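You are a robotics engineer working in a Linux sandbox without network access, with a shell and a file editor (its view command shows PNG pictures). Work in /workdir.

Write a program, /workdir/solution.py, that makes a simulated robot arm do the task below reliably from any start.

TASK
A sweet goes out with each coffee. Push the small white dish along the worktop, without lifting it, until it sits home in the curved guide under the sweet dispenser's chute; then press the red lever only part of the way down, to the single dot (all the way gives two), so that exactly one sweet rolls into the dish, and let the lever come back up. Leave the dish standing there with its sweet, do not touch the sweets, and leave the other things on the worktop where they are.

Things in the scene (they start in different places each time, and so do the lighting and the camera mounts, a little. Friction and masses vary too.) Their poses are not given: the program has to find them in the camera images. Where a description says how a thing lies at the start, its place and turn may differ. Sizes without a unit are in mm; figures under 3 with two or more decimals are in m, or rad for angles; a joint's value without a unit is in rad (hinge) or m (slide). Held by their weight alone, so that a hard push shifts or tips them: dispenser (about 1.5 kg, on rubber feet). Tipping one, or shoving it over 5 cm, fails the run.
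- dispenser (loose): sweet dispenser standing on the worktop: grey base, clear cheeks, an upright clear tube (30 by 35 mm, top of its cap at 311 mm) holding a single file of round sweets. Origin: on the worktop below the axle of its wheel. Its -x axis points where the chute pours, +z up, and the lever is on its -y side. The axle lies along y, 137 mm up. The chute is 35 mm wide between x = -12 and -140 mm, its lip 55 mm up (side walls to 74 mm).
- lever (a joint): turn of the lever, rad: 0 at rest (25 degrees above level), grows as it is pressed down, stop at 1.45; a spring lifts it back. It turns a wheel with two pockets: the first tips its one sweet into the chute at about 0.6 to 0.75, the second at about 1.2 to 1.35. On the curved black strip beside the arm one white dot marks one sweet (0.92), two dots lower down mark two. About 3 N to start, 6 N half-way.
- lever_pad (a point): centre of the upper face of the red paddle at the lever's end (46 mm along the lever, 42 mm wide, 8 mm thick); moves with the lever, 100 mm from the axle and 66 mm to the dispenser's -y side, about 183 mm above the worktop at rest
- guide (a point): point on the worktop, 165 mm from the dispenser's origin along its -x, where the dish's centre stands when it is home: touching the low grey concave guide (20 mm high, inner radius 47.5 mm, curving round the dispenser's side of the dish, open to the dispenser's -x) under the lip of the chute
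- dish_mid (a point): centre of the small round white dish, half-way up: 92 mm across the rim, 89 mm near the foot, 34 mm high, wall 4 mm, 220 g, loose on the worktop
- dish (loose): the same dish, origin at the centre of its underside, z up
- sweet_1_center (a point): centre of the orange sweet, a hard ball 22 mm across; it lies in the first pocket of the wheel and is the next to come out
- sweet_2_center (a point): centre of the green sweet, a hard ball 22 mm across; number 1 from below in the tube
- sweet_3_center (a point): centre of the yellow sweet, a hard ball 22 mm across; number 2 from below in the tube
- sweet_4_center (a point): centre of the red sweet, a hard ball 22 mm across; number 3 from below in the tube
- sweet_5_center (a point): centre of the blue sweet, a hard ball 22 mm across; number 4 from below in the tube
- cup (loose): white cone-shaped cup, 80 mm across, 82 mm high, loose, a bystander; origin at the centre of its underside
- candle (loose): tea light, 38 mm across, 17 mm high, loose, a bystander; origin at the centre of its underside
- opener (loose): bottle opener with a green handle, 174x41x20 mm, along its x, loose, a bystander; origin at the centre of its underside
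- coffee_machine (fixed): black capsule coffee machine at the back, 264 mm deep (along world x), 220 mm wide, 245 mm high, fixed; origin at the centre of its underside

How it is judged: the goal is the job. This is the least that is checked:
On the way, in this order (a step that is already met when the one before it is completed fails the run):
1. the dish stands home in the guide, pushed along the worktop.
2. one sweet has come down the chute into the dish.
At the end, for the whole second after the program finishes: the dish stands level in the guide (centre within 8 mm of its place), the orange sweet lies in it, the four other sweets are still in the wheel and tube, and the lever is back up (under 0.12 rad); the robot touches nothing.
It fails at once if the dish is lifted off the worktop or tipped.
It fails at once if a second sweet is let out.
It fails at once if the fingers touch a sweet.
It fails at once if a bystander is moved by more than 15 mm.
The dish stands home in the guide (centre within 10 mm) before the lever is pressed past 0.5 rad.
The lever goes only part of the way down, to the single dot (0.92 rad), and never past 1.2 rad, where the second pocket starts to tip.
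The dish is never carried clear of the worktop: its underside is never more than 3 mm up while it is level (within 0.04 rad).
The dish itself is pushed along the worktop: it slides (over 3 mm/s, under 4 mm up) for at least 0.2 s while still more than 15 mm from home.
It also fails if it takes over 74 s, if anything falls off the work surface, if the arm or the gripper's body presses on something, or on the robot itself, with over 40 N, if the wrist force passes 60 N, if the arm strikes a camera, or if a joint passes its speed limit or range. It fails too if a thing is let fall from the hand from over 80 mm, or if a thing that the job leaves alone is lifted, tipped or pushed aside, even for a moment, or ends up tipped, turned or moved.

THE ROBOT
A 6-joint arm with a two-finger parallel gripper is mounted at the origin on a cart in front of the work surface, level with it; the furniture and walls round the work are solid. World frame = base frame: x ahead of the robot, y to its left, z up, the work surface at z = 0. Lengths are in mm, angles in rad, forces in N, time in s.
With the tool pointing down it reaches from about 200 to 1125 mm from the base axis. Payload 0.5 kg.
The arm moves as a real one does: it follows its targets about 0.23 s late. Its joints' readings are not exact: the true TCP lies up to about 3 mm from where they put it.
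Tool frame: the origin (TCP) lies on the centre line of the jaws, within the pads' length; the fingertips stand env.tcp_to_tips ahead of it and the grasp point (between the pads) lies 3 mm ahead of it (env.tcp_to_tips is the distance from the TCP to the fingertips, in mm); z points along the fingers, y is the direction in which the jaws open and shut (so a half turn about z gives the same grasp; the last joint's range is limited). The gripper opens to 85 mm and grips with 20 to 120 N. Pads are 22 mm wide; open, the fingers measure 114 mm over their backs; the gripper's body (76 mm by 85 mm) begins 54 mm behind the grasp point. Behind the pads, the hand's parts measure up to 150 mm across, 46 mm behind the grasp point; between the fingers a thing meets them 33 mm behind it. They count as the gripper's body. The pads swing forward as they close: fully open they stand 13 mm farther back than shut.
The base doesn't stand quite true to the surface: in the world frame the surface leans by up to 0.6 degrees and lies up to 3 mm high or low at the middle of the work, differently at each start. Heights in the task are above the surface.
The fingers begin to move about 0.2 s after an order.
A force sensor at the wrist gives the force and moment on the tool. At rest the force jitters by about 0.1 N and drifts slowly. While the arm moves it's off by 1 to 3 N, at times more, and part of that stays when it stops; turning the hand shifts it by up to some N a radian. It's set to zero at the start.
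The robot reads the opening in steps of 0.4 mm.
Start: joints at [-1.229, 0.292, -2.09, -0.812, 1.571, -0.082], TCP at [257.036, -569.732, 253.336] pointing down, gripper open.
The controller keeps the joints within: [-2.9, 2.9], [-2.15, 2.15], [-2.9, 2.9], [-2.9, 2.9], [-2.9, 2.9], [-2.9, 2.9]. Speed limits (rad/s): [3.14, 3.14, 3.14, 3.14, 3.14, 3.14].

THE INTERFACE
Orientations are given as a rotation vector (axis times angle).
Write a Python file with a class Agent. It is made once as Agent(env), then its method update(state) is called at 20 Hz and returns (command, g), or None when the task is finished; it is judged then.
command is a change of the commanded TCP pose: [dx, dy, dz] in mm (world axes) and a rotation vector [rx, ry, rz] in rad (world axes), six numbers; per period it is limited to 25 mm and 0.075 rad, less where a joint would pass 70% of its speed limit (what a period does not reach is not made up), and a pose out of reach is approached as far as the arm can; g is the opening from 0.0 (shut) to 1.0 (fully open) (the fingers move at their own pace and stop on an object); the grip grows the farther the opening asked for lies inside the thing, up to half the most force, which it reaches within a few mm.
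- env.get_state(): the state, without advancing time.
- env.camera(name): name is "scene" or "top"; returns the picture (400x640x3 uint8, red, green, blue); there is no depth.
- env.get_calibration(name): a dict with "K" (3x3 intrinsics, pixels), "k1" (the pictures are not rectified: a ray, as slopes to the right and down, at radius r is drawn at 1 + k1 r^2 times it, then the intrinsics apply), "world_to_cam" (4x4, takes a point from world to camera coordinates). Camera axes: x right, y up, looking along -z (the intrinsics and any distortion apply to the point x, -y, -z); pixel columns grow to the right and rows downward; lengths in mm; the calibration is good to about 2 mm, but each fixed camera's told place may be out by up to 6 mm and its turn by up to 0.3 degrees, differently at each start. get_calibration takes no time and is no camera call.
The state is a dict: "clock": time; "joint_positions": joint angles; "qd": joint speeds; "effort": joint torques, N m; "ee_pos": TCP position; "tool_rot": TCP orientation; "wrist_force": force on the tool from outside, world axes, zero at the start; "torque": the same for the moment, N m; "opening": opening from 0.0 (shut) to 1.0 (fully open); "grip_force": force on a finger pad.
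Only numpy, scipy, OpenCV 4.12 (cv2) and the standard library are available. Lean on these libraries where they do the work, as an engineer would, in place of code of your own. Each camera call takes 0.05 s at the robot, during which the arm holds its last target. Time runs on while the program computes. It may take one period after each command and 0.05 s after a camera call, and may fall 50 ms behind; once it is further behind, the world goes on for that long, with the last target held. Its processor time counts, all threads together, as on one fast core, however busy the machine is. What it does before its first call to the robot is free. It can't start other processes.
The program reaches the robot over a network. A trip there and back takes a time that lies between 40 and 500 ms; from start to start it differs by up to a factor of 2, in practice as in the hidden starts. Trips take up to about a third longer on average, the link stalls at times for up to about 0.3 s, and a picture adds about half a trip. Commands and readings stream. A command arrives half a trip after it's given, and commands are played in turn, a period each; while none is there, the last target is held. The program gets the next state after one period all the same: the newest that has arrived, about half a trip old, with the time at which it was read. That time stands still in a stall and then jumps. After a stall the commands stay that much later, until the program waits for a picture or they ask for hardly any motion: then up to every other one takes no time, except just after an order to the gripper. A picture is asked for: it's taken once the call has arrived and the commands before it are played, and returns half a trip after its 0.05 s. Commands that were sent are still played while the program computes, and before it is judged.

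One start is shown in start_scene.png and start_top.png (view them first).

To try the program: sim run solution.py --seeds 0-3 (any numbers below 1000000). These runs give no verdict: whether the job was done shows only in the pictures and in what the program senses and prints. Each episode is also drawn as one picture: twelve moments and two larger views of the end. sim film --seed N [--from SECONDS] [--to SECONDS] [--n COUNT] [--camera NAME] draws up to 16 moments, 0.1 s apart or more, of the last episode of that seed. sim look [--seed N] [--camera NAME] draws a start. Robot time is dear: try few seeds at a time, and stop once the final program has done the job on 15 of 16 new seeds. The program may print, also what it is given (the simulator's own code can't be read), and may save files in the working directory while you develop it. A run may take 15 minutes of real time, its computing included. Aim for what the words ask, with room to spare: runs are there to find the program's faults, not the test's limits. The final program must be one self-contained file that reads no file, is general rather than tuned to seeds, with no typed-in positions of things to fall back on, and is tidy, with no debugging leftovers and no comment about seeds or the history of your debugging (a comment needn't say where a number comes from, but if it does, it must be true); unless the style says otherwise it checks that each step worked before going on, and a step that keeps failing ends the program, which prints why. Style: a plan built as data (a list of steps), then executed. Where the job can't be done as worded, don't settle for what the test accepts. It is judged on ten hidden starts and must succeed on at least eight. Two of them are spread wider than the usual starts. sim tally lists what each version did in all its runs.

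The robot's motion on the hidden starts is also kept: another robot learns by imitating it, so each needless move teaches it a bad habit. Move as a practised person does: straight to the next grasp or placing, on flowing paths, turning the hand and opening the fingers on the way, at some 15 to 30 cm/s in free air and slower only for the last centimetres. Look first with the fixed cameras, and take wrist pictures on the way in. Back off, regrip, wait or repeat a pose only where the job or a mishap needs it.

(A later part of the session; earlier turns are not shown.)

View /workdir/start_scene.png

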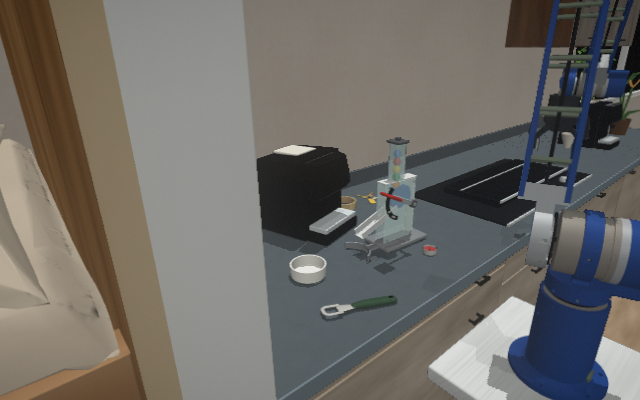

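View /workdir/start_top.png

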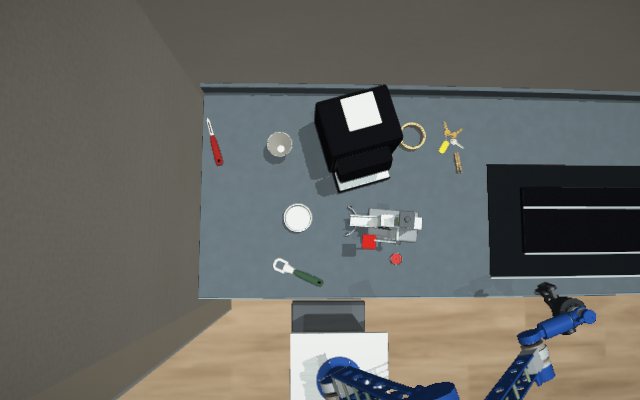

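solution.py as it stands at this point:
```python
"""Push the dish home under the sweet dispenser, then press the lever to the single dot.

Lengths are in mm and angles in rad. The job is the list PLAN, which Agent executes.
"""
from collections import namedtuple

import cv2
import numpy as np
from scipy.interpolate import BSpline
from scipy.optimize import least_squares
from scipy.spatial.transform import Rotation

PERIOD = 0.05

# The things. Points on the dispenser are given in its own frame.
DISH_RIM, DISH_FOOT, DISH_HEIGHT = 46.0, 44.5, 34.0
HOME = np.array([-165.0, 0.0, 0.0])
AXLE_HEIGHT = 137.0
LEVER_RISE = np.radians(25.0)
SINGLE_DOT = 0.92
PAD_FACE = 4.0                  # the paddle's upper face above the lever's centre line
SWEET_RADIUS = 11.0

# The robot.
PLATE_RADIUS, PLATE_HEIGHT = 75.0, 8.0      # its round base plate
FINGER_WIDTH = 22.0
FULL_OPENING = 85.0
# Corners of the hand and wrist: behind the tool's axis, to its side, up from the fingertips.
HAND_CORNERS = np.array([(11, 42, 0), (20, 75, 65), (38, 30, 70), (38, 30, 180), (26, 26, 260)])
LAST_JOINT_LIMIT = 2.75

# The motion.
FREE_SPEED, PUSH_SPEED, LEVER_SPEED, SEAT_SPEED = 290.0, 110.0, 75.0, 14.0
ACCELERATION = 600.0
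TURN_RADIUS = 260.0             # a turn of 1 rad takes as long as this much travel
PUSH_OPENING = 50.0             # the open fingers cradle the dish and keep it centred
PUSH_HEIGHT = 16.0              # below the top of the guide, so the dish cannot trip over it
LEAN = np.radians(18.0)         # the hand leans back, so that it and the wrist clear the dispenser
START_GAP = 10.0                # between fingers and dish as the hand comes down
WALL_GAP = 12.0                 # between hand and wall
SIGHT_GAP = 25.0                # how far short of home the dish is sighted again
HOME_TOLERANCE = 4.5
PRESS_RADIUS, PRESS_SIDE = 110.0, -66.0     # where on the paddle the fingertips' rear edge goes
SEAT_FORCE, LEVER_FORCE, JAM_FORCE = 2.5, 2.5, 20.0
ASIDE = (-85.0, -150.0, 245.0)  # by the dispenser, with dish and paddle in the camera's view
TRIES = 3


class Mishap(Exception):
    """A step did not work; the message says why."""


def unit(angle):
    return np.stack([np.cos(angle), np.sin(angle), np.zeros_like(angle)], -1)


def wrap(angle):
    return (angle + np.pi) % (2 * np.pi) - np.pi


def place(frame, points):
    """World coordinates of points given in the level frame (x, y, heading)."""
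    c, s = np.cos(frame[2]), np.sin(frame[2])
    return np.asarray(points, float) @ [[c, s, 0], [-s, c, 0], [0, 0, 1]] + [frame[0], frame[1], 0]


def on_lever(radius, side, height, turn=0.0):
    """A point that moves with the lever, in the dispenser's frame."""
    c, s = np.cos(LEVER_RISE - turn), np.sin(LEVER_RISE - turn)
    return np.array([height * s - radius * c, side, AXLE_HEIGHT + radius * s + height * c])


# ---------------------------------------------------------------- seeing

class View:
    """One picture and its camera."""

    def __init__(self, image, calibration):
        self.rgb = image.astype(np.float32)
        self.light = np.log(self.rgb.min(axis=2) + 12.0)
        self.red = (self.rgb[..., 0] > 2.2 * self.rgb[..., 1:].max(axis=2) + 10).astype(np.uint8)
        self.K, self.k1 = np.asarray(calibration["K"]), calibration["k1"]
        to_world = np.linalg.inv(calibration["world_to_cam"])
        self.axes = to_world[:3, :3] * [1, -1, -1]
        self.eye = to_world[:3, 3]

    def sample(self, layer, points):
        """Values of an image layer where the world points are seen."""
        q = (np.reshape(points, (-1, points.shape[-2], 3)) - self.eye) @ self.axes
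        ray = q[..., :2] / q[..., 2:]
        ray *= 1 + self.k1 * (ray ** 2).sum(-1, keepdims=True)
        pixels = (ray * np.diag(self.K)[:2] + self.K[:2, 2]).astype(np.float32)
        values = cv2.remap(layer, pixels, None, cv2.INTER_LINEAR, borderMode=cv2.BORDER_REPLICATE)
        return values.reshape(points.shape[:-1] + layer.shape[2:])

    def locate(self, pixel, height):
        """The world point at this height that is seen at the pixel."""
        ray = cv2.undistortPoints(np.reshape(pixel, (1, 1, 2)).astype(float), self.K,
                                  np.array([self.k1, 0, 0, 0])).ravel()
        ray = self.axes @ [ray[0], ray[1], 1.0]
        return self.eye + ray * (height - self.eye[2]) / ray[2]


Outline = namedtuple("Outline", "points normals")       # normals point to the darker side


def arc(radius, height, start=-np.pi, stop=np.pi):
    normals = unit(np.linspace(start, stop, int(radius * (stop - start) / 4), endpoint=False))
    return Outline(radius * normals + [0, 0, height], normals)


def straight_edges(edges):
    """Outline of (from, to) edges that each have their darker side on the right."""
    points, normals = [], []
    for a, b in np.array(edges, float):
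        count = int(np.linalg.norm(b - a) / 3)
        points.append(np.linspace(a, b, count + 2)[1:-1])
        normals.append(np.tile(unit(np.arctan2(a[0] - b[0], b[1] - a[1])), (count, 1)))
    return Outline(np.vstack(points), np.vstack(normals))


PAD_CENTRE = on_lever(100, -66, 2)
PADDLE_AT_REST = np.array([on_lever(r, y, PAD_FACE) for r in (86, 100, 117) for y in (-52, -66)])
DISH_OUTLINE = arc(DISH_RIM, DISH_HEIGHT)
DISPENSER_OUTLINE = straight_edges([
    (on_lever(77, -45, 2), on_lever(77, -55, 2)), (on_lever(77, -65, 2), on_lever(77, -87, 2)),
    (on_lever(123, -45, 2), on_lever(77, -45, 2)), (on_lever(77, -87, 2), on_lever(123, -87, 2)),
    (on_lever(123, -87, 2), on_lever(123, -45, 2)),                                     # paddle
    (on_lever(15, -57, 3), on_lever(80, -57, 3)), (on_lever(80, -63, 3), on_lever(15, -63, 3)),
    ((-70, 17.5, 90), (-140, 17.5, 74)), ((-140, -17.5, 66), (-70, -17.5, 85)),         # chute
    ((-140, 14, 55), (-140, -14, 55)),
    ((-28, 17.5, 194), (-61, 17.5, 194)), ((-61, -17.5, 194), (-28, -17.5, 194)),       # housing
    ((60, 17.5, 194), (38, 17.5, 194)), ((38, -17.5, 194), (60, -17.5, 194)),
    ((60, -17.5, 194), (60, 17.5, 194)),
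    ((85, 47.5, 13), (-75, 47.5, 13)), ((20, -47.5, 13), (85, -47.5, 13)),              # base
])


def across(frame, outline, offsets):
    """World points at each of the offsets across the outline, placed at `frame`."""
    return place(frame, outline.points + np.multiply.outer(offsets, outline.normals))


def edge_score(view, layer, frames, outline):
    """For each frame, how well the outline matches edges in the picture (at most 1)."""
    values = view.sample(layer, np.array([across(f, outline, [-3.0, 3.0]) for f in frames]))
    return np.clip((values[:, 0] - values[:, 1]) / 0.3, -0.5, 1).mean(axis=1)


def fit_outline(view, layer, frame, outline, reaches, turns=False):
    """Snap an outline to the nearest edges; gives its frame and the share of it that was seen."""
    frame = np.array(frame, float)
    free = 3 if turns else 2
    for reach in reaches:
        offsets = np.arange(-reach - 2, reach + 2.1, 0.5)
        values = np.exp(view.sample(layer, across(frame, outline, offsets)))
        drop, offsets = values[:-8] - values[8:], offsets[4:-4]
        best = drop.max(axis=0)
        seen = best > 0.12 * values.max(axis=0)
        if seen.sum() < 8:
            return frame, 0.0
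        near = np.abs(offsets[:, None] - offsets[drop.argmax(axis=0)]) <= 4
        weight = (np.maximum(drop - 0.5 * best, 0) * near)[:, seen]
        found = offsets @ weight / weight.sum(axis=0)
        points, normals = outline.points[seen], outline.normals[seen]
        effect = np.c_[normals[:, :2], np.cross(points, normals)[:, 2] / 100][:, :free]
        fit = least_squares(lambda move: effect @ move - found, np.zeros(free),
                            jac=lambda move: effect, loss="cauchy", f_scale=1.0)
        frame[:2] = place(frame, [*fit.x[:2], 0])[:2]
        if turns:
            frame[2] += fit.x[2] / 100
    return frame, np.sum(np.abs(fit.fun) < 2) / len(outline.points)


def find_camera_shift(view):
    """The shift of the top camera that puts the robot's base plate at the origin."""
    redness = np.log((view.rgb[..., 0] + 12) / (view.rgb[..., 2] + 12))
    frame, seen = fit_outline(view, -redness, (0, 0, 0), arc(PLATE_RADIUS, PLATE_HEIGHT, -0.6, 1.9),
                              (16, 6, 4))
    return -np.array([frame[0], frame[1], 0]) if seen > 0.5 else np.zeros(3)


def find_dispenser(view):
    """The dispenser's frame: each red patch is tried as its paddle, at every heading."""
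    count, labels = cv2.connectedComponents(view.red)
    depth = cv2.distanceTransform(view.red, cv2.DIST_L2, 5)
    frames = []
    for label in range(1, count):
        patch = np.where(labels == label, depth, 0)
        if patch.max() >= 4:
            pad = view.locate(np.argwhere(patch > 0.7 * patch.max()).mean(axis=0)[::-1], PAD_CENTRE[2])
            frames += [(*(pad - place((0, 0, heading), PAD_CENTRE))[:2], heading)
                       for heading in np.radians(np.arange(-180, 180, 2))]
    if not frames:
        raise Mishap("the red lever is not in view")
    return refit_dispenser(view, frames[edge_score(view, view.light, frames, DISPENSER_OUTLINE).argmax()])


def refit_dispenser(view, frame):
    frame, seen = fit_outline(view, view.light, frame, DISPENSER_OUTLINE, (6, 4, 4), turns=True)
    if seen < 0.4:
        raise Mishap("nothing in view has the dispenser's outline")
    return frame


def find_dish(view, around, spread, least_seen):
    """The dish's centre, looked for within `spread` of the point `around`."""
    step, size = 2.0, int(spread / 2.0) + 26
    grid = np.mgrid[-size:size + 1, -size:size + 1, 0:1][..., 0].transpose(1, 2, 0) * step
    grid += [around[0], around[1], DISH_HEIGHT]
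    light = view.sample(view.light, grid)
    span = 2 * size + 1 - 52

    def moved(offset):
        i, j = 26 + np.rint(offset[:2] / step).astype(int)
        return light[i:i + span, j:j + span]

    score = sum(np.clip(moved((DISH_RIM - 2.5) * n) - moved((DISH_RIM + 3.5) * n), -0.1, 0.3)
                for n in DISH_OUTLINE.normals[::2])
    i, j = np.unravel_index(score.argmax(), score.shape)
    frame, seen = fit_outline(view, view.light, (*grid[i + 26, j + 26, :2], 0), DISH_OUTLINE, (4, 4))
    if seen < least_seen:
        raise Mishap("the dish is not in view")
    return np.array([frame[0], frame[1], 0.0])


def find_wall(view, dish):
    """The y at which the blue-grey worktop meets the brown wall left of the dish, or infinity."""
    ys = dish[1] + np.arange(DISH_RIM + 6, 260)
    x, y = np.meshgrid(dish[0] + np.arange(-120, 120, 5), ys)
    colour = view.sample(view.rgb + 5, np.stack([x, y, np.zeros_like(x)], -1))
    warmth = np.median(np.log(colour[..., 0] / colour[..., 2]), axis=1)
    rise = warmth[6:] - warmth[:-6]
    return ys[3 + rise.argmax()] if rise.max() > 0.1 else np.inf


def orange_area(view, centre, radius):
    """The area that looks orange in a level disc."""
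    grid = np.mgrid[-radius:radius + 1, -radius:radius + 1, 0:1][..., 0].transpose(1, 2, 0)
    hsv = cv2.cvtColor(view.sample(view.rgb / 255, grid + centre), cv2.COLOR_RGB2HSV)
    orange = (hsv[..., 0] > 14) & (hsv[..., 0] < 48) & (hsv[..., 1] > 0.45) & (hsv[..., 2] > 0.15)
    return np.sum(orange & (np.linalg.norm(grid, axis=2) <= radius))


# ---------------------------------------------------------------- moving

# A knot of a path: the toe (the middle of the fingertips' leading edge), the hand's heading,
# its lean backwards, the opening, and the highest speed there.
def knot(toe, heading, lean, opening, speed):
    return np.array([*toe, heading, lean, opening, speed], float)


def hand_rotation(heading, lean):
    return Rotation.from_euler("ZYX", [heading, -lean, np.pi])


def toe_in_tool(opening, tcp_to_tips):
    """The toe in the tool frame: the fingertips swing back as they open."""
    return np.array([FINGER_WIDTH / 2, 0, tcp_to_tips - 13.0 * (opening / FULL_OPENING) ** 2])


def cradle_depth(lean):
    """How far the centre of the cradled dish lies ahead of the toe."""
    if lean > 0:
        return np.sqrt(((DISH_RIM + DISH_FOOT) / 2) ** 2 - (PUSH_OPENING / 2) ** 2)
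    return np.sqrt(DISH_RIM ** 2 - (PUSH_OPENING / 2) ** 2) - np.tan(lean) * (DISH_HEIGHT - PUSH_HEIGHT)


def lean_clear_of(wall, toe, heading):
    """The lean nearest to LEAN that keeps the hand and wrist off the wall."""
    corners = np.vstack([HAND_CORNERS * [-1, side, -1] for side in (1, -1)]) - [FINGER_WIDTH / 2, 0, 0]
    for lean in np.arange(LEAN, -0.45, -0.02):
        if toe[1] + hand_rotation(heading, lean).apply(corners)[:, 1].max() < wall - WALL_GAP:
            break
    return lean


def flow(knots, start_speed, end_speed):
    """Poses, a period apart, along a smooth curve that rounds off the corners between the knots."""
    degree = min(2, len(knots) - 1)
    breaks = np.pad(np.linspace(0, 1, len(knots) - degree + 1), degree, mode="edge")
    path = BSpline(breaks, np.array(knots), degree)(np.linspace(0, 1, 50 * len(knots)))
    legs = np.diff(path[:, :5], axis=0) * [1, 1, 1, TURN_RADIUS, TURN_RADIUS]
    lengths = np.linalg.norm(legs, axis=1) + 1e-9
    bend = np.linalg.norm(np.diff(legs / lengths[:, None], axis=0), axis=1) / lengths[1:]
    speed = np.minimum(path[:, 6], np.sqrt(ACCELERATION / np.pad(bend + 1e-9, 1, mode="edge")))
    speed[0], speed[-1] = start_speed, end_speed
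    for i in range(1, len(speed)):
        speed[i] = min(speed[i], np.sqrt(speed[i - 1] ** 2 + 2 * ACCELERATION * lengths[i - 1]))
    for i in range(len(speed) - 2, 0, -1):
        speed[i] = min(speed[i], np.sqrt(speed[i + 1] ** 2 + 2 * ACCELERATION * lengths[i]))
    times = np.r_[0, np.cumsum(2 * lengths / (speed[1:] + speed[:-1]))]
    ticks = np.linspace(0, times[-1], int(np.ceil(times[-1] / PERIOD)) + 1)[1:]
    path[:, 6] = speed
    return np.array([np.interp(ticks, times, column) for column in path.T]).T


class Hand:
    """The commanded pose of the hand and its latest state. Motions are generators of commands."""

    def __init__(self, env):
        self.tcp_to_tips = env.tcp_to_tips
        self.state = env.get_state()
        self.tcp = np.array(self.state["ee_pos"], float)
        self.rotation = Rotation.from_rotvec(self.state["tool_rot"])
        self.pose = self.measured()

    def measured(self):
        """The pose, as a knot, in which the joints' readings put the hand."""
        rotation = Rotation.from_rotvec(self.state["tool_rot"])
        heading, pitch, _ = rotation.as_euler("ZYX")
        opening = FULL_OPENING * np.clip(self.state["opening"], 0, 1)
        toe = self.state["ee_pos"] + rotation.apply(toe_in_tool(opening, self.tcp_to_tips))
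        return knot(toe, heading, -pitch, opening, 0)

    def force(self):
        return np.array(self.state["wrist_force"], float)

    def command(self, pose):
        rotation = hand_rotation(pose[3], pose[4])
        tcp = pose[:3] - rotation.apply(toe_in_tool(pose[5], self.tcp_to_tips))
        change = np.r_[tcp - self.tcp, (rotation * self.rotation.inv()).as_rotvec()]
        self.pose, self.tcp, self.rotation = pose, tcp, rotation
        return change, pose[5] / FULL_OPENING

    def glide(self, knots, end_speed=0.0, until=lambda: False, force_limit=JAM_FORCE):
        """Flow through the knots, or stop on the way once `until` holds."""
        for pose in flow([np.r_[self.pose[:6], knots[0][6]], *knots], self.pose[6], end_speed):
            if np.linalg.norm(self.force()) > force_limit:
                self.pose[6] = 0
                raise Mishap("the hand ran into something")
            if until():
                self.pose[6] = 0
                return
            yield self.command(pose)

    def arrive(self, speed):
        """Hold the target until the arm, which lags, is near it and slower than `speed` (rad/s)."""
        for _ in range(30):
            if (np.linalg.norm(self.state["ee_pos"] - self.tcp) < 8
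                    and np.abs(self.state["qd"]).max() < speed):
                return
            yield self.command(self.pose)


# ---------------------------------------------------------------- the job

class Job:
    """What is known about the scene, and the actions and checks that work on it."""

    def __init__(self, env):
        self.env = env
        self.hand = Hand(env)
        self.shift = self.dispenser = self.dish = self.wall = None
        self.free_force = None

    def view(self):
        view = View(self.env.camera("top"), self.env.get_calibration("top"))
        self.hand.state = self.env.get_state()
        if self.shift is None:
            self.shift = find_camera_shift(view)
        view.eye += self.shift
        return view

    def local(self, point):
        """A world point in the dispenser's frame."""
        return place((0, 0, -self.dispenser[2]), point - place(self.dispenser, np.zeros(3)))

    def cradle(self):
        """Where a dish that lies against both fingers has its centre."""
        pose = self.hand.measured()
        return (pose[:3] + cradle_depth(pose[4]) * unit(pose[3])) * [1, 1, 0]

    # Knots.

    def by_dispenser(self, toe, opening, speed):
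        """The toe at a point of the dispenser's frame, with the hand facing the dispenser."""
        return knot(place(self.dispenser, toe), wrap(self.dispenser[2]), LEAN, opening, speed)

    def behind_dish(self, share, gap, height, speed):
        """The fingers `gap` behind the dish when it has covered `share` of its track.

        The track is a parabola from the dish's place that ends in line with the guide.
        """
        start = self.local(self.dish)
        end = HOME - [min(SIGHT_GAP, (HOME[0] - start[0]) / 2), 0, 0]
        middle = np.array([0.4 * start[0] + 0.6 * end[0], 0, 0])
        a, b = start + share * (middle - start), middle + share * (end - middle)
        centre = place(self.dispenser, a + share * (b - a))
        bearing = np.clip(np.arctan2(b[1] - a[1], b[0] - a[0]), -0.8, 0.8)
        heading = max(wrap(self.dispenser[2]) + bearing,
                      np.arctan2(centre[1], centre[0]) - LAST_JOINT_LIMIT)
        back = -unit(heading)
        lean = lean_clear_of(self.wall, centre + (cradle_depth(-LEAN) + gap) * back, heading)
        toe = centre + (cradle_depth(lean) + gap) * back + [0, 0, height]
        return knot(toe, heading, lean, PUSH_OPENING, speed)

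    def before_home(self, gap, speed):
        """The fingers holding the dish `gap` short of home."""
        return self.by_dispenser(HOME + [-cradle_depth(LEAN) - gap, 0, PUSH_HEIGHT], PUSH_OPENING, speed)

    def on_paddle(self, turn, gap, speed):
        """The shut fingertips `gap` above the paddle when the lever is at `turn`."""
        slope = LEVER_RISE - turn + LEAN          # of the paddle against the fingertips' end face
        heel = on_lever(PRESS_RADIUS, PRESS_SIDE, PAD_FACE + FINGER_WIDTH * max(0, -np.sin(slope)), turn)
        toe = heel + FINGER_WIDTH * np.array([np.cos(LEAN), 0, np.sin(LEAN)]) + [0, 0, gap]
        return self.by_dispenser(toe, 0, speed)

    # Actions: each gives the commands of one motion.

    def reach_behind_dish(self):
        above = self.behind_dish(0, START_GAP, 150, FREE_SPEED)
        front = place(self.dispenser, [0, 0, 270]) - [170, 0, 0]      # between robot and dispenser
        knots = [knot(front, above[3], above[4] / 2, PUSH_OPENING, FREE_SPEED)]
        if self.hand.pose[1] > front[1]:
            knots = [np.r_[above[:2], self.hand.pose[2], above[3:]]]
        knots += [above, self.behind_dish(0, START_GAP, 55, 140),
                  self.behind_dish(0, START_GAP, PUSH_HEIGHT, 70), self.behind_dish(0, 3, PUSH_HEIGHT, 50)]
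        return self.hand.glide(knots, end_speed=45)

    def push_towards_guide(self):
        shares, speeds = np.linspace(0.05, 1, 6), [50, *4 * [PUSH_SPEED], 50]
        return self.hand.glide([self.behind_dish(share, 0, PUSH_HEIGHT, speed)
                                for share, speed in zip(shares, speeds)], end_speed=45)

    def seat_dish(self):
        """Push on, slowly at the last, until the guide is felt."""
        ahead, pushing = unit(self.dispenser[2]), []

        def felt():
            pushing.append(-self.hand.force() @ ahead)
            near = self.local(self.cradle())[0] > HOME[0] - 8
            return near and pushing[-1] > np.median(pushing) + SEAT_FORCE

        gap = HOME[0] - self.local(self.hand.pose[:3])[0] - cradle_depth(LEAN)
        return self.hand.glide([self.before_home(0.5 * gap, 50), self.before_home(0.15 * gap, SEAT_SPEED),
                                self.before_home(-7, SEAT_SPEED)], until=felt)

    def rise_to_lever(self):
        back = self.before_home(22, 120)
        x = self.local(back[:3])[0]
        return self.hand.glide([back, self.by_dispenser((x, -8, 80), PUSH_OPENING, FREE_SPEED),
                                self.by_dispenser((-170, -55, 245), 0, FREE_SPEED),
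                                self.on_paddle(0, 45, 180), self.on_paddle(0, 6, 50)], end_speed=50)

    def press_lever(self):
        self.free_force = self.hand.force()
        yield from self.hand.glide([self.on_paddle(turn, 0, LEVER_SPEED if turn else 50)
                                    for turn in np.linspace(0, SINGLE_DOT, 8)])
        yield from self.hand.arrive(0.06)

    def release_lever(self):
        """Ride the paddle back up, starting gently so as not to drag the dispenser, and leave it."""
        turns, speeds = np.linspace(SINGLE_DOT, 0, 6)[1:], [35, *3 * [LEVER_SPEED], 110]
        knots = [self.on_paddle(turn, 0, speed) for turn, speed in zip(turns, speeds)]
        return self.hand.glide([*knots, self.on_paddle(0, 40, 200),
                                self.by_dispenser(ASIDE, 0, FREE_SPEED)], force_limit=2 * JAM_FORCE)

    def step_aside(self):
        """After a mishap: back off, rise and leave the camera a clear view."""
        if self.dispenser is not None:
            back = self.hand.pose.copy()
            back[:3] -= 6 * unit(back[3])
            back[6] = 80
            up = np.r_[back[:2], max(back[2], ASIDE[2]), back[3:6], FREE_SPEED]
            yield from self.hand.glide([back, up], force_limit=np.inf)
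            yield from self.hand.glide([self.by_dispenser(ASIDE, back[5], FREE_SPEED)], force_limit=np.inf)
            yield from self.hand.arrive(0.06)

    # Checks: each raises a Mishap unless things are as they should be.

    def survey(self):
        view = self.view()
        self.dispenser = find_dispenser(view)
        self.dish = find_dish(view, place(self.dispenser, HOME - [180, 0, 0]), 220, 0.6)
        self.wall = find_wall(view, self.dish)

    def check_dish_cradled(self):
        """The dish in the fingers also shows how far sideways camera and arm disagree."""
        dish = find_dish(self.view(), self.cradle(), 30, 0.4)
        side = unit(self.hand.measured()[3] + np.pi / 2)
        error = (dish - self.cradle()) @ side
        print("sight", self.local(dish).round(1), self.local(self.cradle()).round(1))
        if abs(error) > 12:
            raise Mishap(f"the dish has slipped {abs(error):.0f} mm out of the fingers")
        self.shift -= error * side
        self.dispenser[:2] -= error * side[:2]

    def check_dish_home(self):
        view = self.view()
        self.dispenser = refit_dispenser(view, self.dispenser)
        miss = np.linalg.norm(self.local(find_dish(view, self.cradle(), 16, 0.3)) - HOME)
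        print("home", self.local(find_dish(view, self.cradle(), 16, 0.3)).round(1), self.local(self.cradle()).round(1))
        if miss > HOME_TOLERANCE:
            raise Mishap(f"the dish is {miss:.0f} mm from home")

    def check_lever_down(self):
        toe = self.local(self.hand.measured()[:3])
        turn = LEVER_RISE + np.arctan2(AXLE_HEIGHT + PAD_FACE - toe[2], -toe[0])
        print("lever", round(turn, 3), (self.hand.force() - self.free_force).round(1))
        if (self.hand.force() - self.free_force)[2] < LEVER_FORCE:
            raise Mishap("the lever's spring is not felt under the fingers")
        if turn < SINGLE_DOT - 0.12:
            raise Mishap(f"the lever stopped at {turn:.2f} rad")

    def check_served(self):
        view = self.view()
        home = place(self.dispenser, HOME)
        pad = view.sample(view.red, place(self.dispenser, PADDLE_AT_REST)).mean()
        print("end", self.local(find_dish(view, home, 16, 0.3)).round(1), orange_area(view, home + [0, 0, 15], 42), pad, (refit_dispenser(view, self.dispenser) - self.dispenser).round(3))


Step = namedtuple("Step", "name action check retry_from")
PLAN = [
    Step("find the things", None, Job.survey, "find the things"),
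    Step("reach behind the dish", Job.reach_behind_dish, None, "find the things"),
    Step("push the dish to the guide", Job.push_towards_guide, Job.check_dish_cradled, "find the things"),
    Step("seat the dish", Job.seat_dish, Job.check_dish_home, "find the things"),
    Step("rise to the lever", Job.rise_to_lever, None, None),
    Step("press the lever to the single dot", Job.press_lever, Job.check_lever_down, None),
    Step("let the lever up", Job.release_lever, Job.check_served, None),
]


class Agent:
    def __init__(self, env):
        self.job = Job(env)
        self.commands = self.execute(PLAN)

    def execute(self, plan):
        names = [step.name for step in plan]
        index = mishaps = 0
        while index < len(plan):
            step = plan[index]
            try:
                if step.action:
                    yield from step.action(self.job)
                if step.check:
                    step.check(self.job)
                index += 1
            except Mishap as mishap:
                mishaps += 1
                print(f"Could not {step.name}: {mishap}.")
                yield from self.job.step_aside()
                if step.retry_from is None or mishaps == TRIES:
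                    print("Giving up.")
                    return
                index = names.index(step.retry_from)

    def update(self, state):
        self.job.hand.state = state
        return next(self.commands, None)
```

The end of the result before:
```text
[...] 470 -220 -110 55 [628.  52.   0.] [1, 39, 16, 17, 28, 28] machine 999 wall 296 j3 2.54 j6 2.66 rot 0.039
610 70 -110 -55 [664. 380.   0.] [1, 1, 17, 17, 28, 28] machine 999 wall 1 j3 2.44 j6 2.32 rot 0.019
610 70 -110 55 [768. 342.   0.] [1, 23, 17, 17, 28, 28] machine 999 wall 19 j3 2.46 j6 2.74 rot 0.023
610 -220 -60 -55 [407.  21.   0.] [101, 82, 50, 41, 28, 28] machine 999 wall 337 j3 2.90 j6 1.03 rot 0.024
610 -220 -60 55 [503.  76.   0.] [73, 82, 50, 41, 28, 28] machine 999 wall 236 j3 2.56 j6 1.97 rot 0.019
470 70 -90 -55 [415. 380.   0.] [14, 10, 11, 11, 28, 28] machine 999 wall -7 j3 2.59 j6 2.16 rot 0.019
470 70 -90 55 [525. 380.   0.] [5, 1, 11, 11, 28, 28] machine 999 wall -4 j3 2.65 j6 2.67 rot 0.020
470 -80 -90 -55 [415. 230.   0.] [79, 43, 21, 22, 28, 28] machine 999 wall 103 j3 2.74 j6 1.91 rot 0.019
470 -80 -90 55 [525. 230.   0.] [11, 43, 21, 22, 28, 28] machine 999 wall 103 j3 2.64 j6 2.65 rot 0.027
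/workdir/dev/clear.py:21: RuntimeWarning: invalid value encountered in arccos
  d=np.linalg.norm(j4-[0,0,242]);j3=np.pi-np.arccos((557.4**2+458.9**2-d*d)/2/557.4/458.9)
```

```bash
cd /workdir; python3 - <<'E'
import re
s=open('solution.py').read()
a=s.index("# A knot of a path");b=s.index("def toe_in_tool")
s=s[:a]+'''# A knot of a path holds the toe (the middle of the fingertips' leading edge), the hand's heading,
# its lean backwards, its roll to the left, the opening, and the highest speed there.
TOE, HEADING, BACK, LEFT, OPENING, SPEED = slice(0, 3), 3, 4, 5, 6, 7


def knot(toe, heading, lean, roll, opening, speed):
    return np.array([*toe, heading, lean, roll, opening, speed], float)


def moved(pose, toe, speed):
    """The same hand with its toe somewhere else."""
    return np.r_[toe, pose[HEADING:SPEED], speed]


def hand_rotation(heading, lean, roll):
    return Rotation.from_euler("ZYX", [heading, -lean, np.pi - roll])


'''+s[b:]
R=[("hand_rotation(heading, lean).apply","hand_rotation(heading, lean, ROLL).apply"),
("path[:, :5], axis=0) * [1, 1, 1, TURN_RADIUS, TURN_RADIUS]","path[:, :OPENING], axis=0) * np.repeat([1, TURN_RADIUS], 3)"),
("path[:, 6]","path[:, SPEED]"),
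("heading, pitch, _ =","heading, pitch, roll ="),("knot(toe, heading, -pitch, opening, 0)","knot(toe, heading, -pitch, wrap(np.pi - roll), opening, 0)"),
("hand_rotation(pose[3], pose[4])","hand_rotation(*pose[HEADING:OPENING])"),("pose[5]","pose[OPENING]"),("pose[:3]","pose[TOE]"),
("np.r_[self.pose[:6], knots[0][6]], *knots], self.pose[6]","moved(self.pose, self.pose[TOE], knots[0][SPEED]), *knots], self.pose[SPEED]"),
("pose[6]","pose[SPEED]"),("pose[4]","pose[BACK]"),("pose[3]","pose[HEADING]"),("measured()[3]","measured()[HEADING]"),("measured()[:3]","measured()[TOE]"),
("def by_dispenser(self, toe, opening, speed):","def by_dispenser(self, toe, opening, speed, roll=0.0):"),
("LEAN, opening, speed)","LEAN, roll, opening, speed)"),("knot(toe, heading, lean, PUSH_OPENING, speed)","knot(toe, heading, lean, ROLL, PUSH_OPENING, speed)"),
('''        return self.by_dispenser(HOME + [-cradle_depth(LEAN) - gap, 0, PUSH_HEIGHT], PUSH_OPENING, speed)
''','''        return self.behind(place(self.dispenser, HOME), wrap(self.dispenser[2]), gap, PUSH_HEIGHT, speed)
'''),
('''        back = -unit(heading)
        lean = lean_clear_of(self.wall, centre + (cradle_depth(-LEAN) + gap) * back, heading)
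        toe = centre + (cradle_depth(lean) + gap) * back + [0, 0, height]
        return knot(toe, heading, lean, ROLL, PUSH_OPENING, speed)
''','''        return self.behind(centre, heading, gap, height, speed)
'''),
('''    def behind_dish(self''','''    def behind(self, centre, heading, gap, height, speed):
        """The open fingers `gap` behind a dish at `centre`, leaning back as far as the wall allows."""
        for lean in np.arange(PUSH_LEAN, -0.5, -0.02):
            toe = centre - (cradle_depth(lean) + gap) * unit(heading) + [0, 0, height]
            if toe[1] + hand_rotation(heading, lean, ROLL).apply(HAND_HULL)[:, 1].max() < self.wall - WALL_GAP:
                return knot(toe, heading, lean, ROLL, PUSH_OPENING, speed)
        raise Mishap("there is no room for the hand between dish and wall")

    def behind_dish(self'''),
("self.by_dispenser((x, -8, 80), PUSH_OPENING, FREE_SPEED)","moved(back, back[TOE] + [0, 0, 65], FREE_SPEED)"),("        x = self.local(back[:3])[0]\n",""),
('''        front = place(self.dispenser, [0, 0, 270]) - [170, 0, 0]      # between robot and dispenser
        knots = [knot(front, above[3], above[4] / 2, PUSH_OPENING, FREE_SPEED)]
        if self.hand.pose[1] > front[1]:
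            knots = [np.r_[above[:2], self.hand.pose[2], above[3:]]]
''','''        front = place(self.dispenser, [0, 0, 280]) + [-170, 70, 0]    # between robot and dispenser
        if self.hand.pose[1] > front[1] - 100:
            front = (self.hand.pose[TOE] + above[TOE]) / 2
            front[2] = 280
        knots = [moved(above, front, FREE_SPEED)]
'''),
('''            back = self.hand.pose.copy()
            back[:3] -= 6 * unit(back[3])
            back[6] = 80
            up = np.r_[back[:2], max(back[2], ASIDE[2]), back[3:6], FREE_SPEED]
''','''            pose = self.hand.pose
            back = moved(pose, pose[TOE] - 6 * unit(pose[HEADING]), 80)
            up = moved(pose, [back[0], back[1], max(back[2] + 10, ASIDE[2])], FREE_SPEED)
'''),("back[5]","pose[OPENING]"),
("LEAN = np.radians(18.0)         # the hand leans back, so that it and the wrist clear the dispenser\n",
 "PUSH_LEAN = np.radians(24.0)    # the hand leans back and rolls away from the robot, so that\nROLL = np.radians(5.0)          # the wrist's motor clears the paddle during the push\nLEAN = np.radians(20.0)         # at the lever it leans back, clear of the housing and the tube\n"),
("PUSH_HEIGHT = 16.0              # below the top of the guide, so the dish cannot trip over it","PUSH_HEIGHT = 21.0              # about the top of the guide, so the dish does not trip over it"),
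("- cradle_depth(LEAN)\n","- cradle_depth(PUSH_LEAN)\n"),
('''# Corners of the hand and wrist: behind the tool's axis, to its side, up from the fingertips.
HAND_CORNERS = np.array([(11, 42, 0), (20, 75, 65), (38, 30, 70), (38, 30, 180), (26, 26, 260)])
''','''# Rear corners of fingers, knuckles, body and wrist, along the tool's axes from the toe (see below).
HAND_HULL = np.array([(-back - FINGER_WIDTH / 2, sign * side, -up) for sign in (1, -1)
                      for back, side, up in [(11, 38, 0), (20, 72, 60), (38, 20, 70), (38, 20, 180),
                                             (24, 20, 260)]])
''')]
a=s.index("def lean_clear_of");b=s.index("def flow")
for x,y in R:
    assert x in s,x
    s=s.replace(x,y)
a=s.index("def lean_clear_of");b=s.index("def flow");s=s[:a]+s[b:]
open('solution.py','w').write(s)
c=open('dev/clear.py').read().replace("pose[5]","pose[6]")
c=c[:c.index("D=load()")]+'''D=load()
np.set_printoptions(suppress=True)
def wide():
  for x,y,a in[(480,75,-100),(480,20,-100),(600,75,-100),(520,75,-88),(480,-100,-100),(480,-210,-69),(480,75,-69),(610,-210,-100)]:
    for e in(-50,50):
      j=S.Job(Env(D[0]));j.dispenser=np.array([x,y,np.radians(a)]);j.dish=S.place(j.dispenser,[-300,e,0]);j.wall=461
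      yield (x,y,a,e,j.dish[:2].round()),j
if len(sys.argv)>1:
  for L,Rr in[(18,0),(18,5),(24,0),(24,5),(24,8),(30,0),(30,5)]:
    S.PUSH_LEAN=np.radians(L);S.ROLL=np.radians(Rr)
    print(L,Rr,[min(run(j)[0][1:4]) for n,j in wide()])
else:
  for d in D:
    j=S.Job(Env(d));j.survey();v=j.view()
    X,Y=np.meshgrid(np.arange(560,800,3.),np.arange(-300,400,3.));P=np.stack([X,Y,0*X+65],-1)
    m=(v.sample(v.rgb,P).max(-1)<42).astype(np.uint8);n,l,st,_=cv2.connectedComponentsWithStats(m);m=l==1+st[1:,4].argmax()
    print(j.dispenser[:2].round(),np.degrees(S.wrap(j.dispenser[2])).round(),*run(j,cKDTree(P[m][:,:2])))
  for n,j in wide(): print(*n,*run(j))
'''
open('dev/clear.py','w').write(c)
E
cd dev; python3 clear.py scan & python3 clear.py > /tmp/c.txt; wait; cat /tmp/c.txt
```

```text
[499.  50.] -74.0 [51, 60, 37, 37, 29, 30] machine 174 wall 11 j3 2.60 j6 2.18 rot 0.016
[536.  19.] -96.0 [69, 48, 28, 28, 29, 30] machine 84 wall 16 j3 2.57 j6 2.12 rot 0.017
[566.  -4.] -82.0 [90, 63, 39, 40, 29, 30] machine 135 wall 27 j3 2.60 j6 1.88 rot 0.017
[494. -26.] -94.0 [54, 50, 28, 28, 29, 30] machine 74 wall 19 j3 2.63 j6 2.09 rot 0.010
[ 541. -139.] -95.0 [49, 65, 41, 40, 29, 30] machine 55 wall 147 j3 2.54 j6 2.21 rot 0.021
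[523.  30.] -90.0 [45, 50, 28, 28, 29, 30] machine 64 wall 12 j3 2.53 j6 2.17 rot 0.015
[576. -74.] -87.0 [64, 68, 43, 40, 29, 30] machine 75 wall 61 j3 2.55 j6 2.13 rot 0.015
[ 546. -139.] -90.0 [83, 74, 50, 40, 29, 30] machine 15 wall 162 j3 2.63 j6 1.80 rot 0.018
[520. -29.] -78.0 [50, 71, 48, 40, 29, 30] machine 177 wall 35 j3 2.61 j6 2.38 rot 0.017
[ 528. -146.] -78.0 [87, 90, 58, 40, 29, 30] machine 32 wall 171 j3 2.68 j6 1.61 rot 0.015
[564. -93.] -93.0 [82, 61, 37, 37, 29, 30] machine 64 wall 111 j3 2.61 j6 1.90 rot 0.017
[531. -11.] -95.0 [26, 50, 28, 28, 29, 30] machine 69 wall 40 j3 2.56 j6 2.62 rot 0.023
[569.  18.] -92.0 [46, 51, 28, 29, 29, 30] machine 104 wall 17 j3 2.51 j6 2.30 rot 0.016
[ 512. -129.] -90.0 [76, 70, 47, 40, 29, 30] machine 81 wall 122 j3 2.66 j6 1.83 rot 0.014
[548. -34.] -76.0 [82, 79, 56, 40, 29, 30] machine 90 wall 34 j3 2.62 j6 1.92 rot 0.009
[531. -52.] -87.0 [80, 60, 36, 37, 29, 30] machine 78 wall 35 j3 2.64 j6 1.91 rot 0.013
[ 505. -159.] -95.0 [66, 68, 44, 40, 29, 30] machine 178 wall 175 j3 2.64 j6 1.85 rot 0.015
[565.   2.] -88.0 [43, 55, 30, 31, 29, 30] machine 99 wall 17 j3 2.52 j6 2.46 rot 0.017
[524.   3.] -94.0 [70, 49, 28, 28, 29, 30] machine 138 wall 26 j3 2.62 j6 2.08 rot 0.017
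[ 595. -156.] -84.0 [81, 90, 58, 40, 29, 30] machine 0 wall 125 j3 2.53 j6 1.86 rot 0.013
[ 552. -143.] -94.0 [88, 67, 43, 40, 29, 30] machine 43 wall 167 j3 2.63 j6 1.85 rot 0.019
[ 501. -133.] -94.0 [58, 63, 40, 40, 29, 30] machine 55 wall 114 j3 2.62 j6 2.02 rot 0.016
[ 527. -179.] -81.0 [82, 90, 58, 40, 29, 30] machine 51 wall 202 j3 2.65 j6 1.62 rot 0.013
[557.  27.] -93.0 [80, 49, 28, 28, 29, 30] machine 141 wall 23 j3 2.58 j6 2.09 rot 0.018
Traceback (most recent call last):
  File "/workdir/dev/clear.py", line 44, in <module>
    print(L,Rr,[min(run(j)[0][1:4]) for n,j in wide()])
                    ~~~^^^
  File "/workdir/dev/clear.py", line 27, in run
    for i,c in enumerate(st()):
                         ~~^^
  File "/workdir/solution.py", line 420, in reach_behind_dish
    above = self.behind_dish(0, START_GAP, 150, FREE_SPEED)
  File "/workdir/solution.py", line 404, in behind_dish
    return self.behind(centre, heading, gap, height, speed)
           ~~~~~~~~~~~^^^^^^^^^^^^^^^^^^^^^^^^^^^^^^^^^^^^^
  File "/workdir/solution.py", line 389, in behind
    raise Mishap("there is no room for the hand between dish and wall")
solution.Mishap: there is no room for the hand between dish and wall
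Traceback (most recent call last):
  File "/workdir/dev/clear.py", line 51, in <module>
    for n,j in wide(): print(*n,*run(j))
                                 ~~~^^^
  File "/workdir/dev/clear.py", line 27, in run
    for i,c in enumerate(st()):
                         ~~^^
  File "/workdir/solution.py", line 420, in reach_behind_dish
    above = self.behind_dish(0, START_GAP, 150, FREE_SPEED)
  File "/workdir/solution.py", line 404, in behind_dish
    return self.behind(centre, heading, gap, height, speed)
           ~~~~~~~~~~~^^^^^^^^^^^^^^^^^^^^^^^^^^^^^^^^^^^^^
  File "/workdir/solution.py", line 389, in behind
    raise Mishap("there is no room for the hand between dish and wall")
solution.Mishap: there is no room for the hand between dish and wall
```

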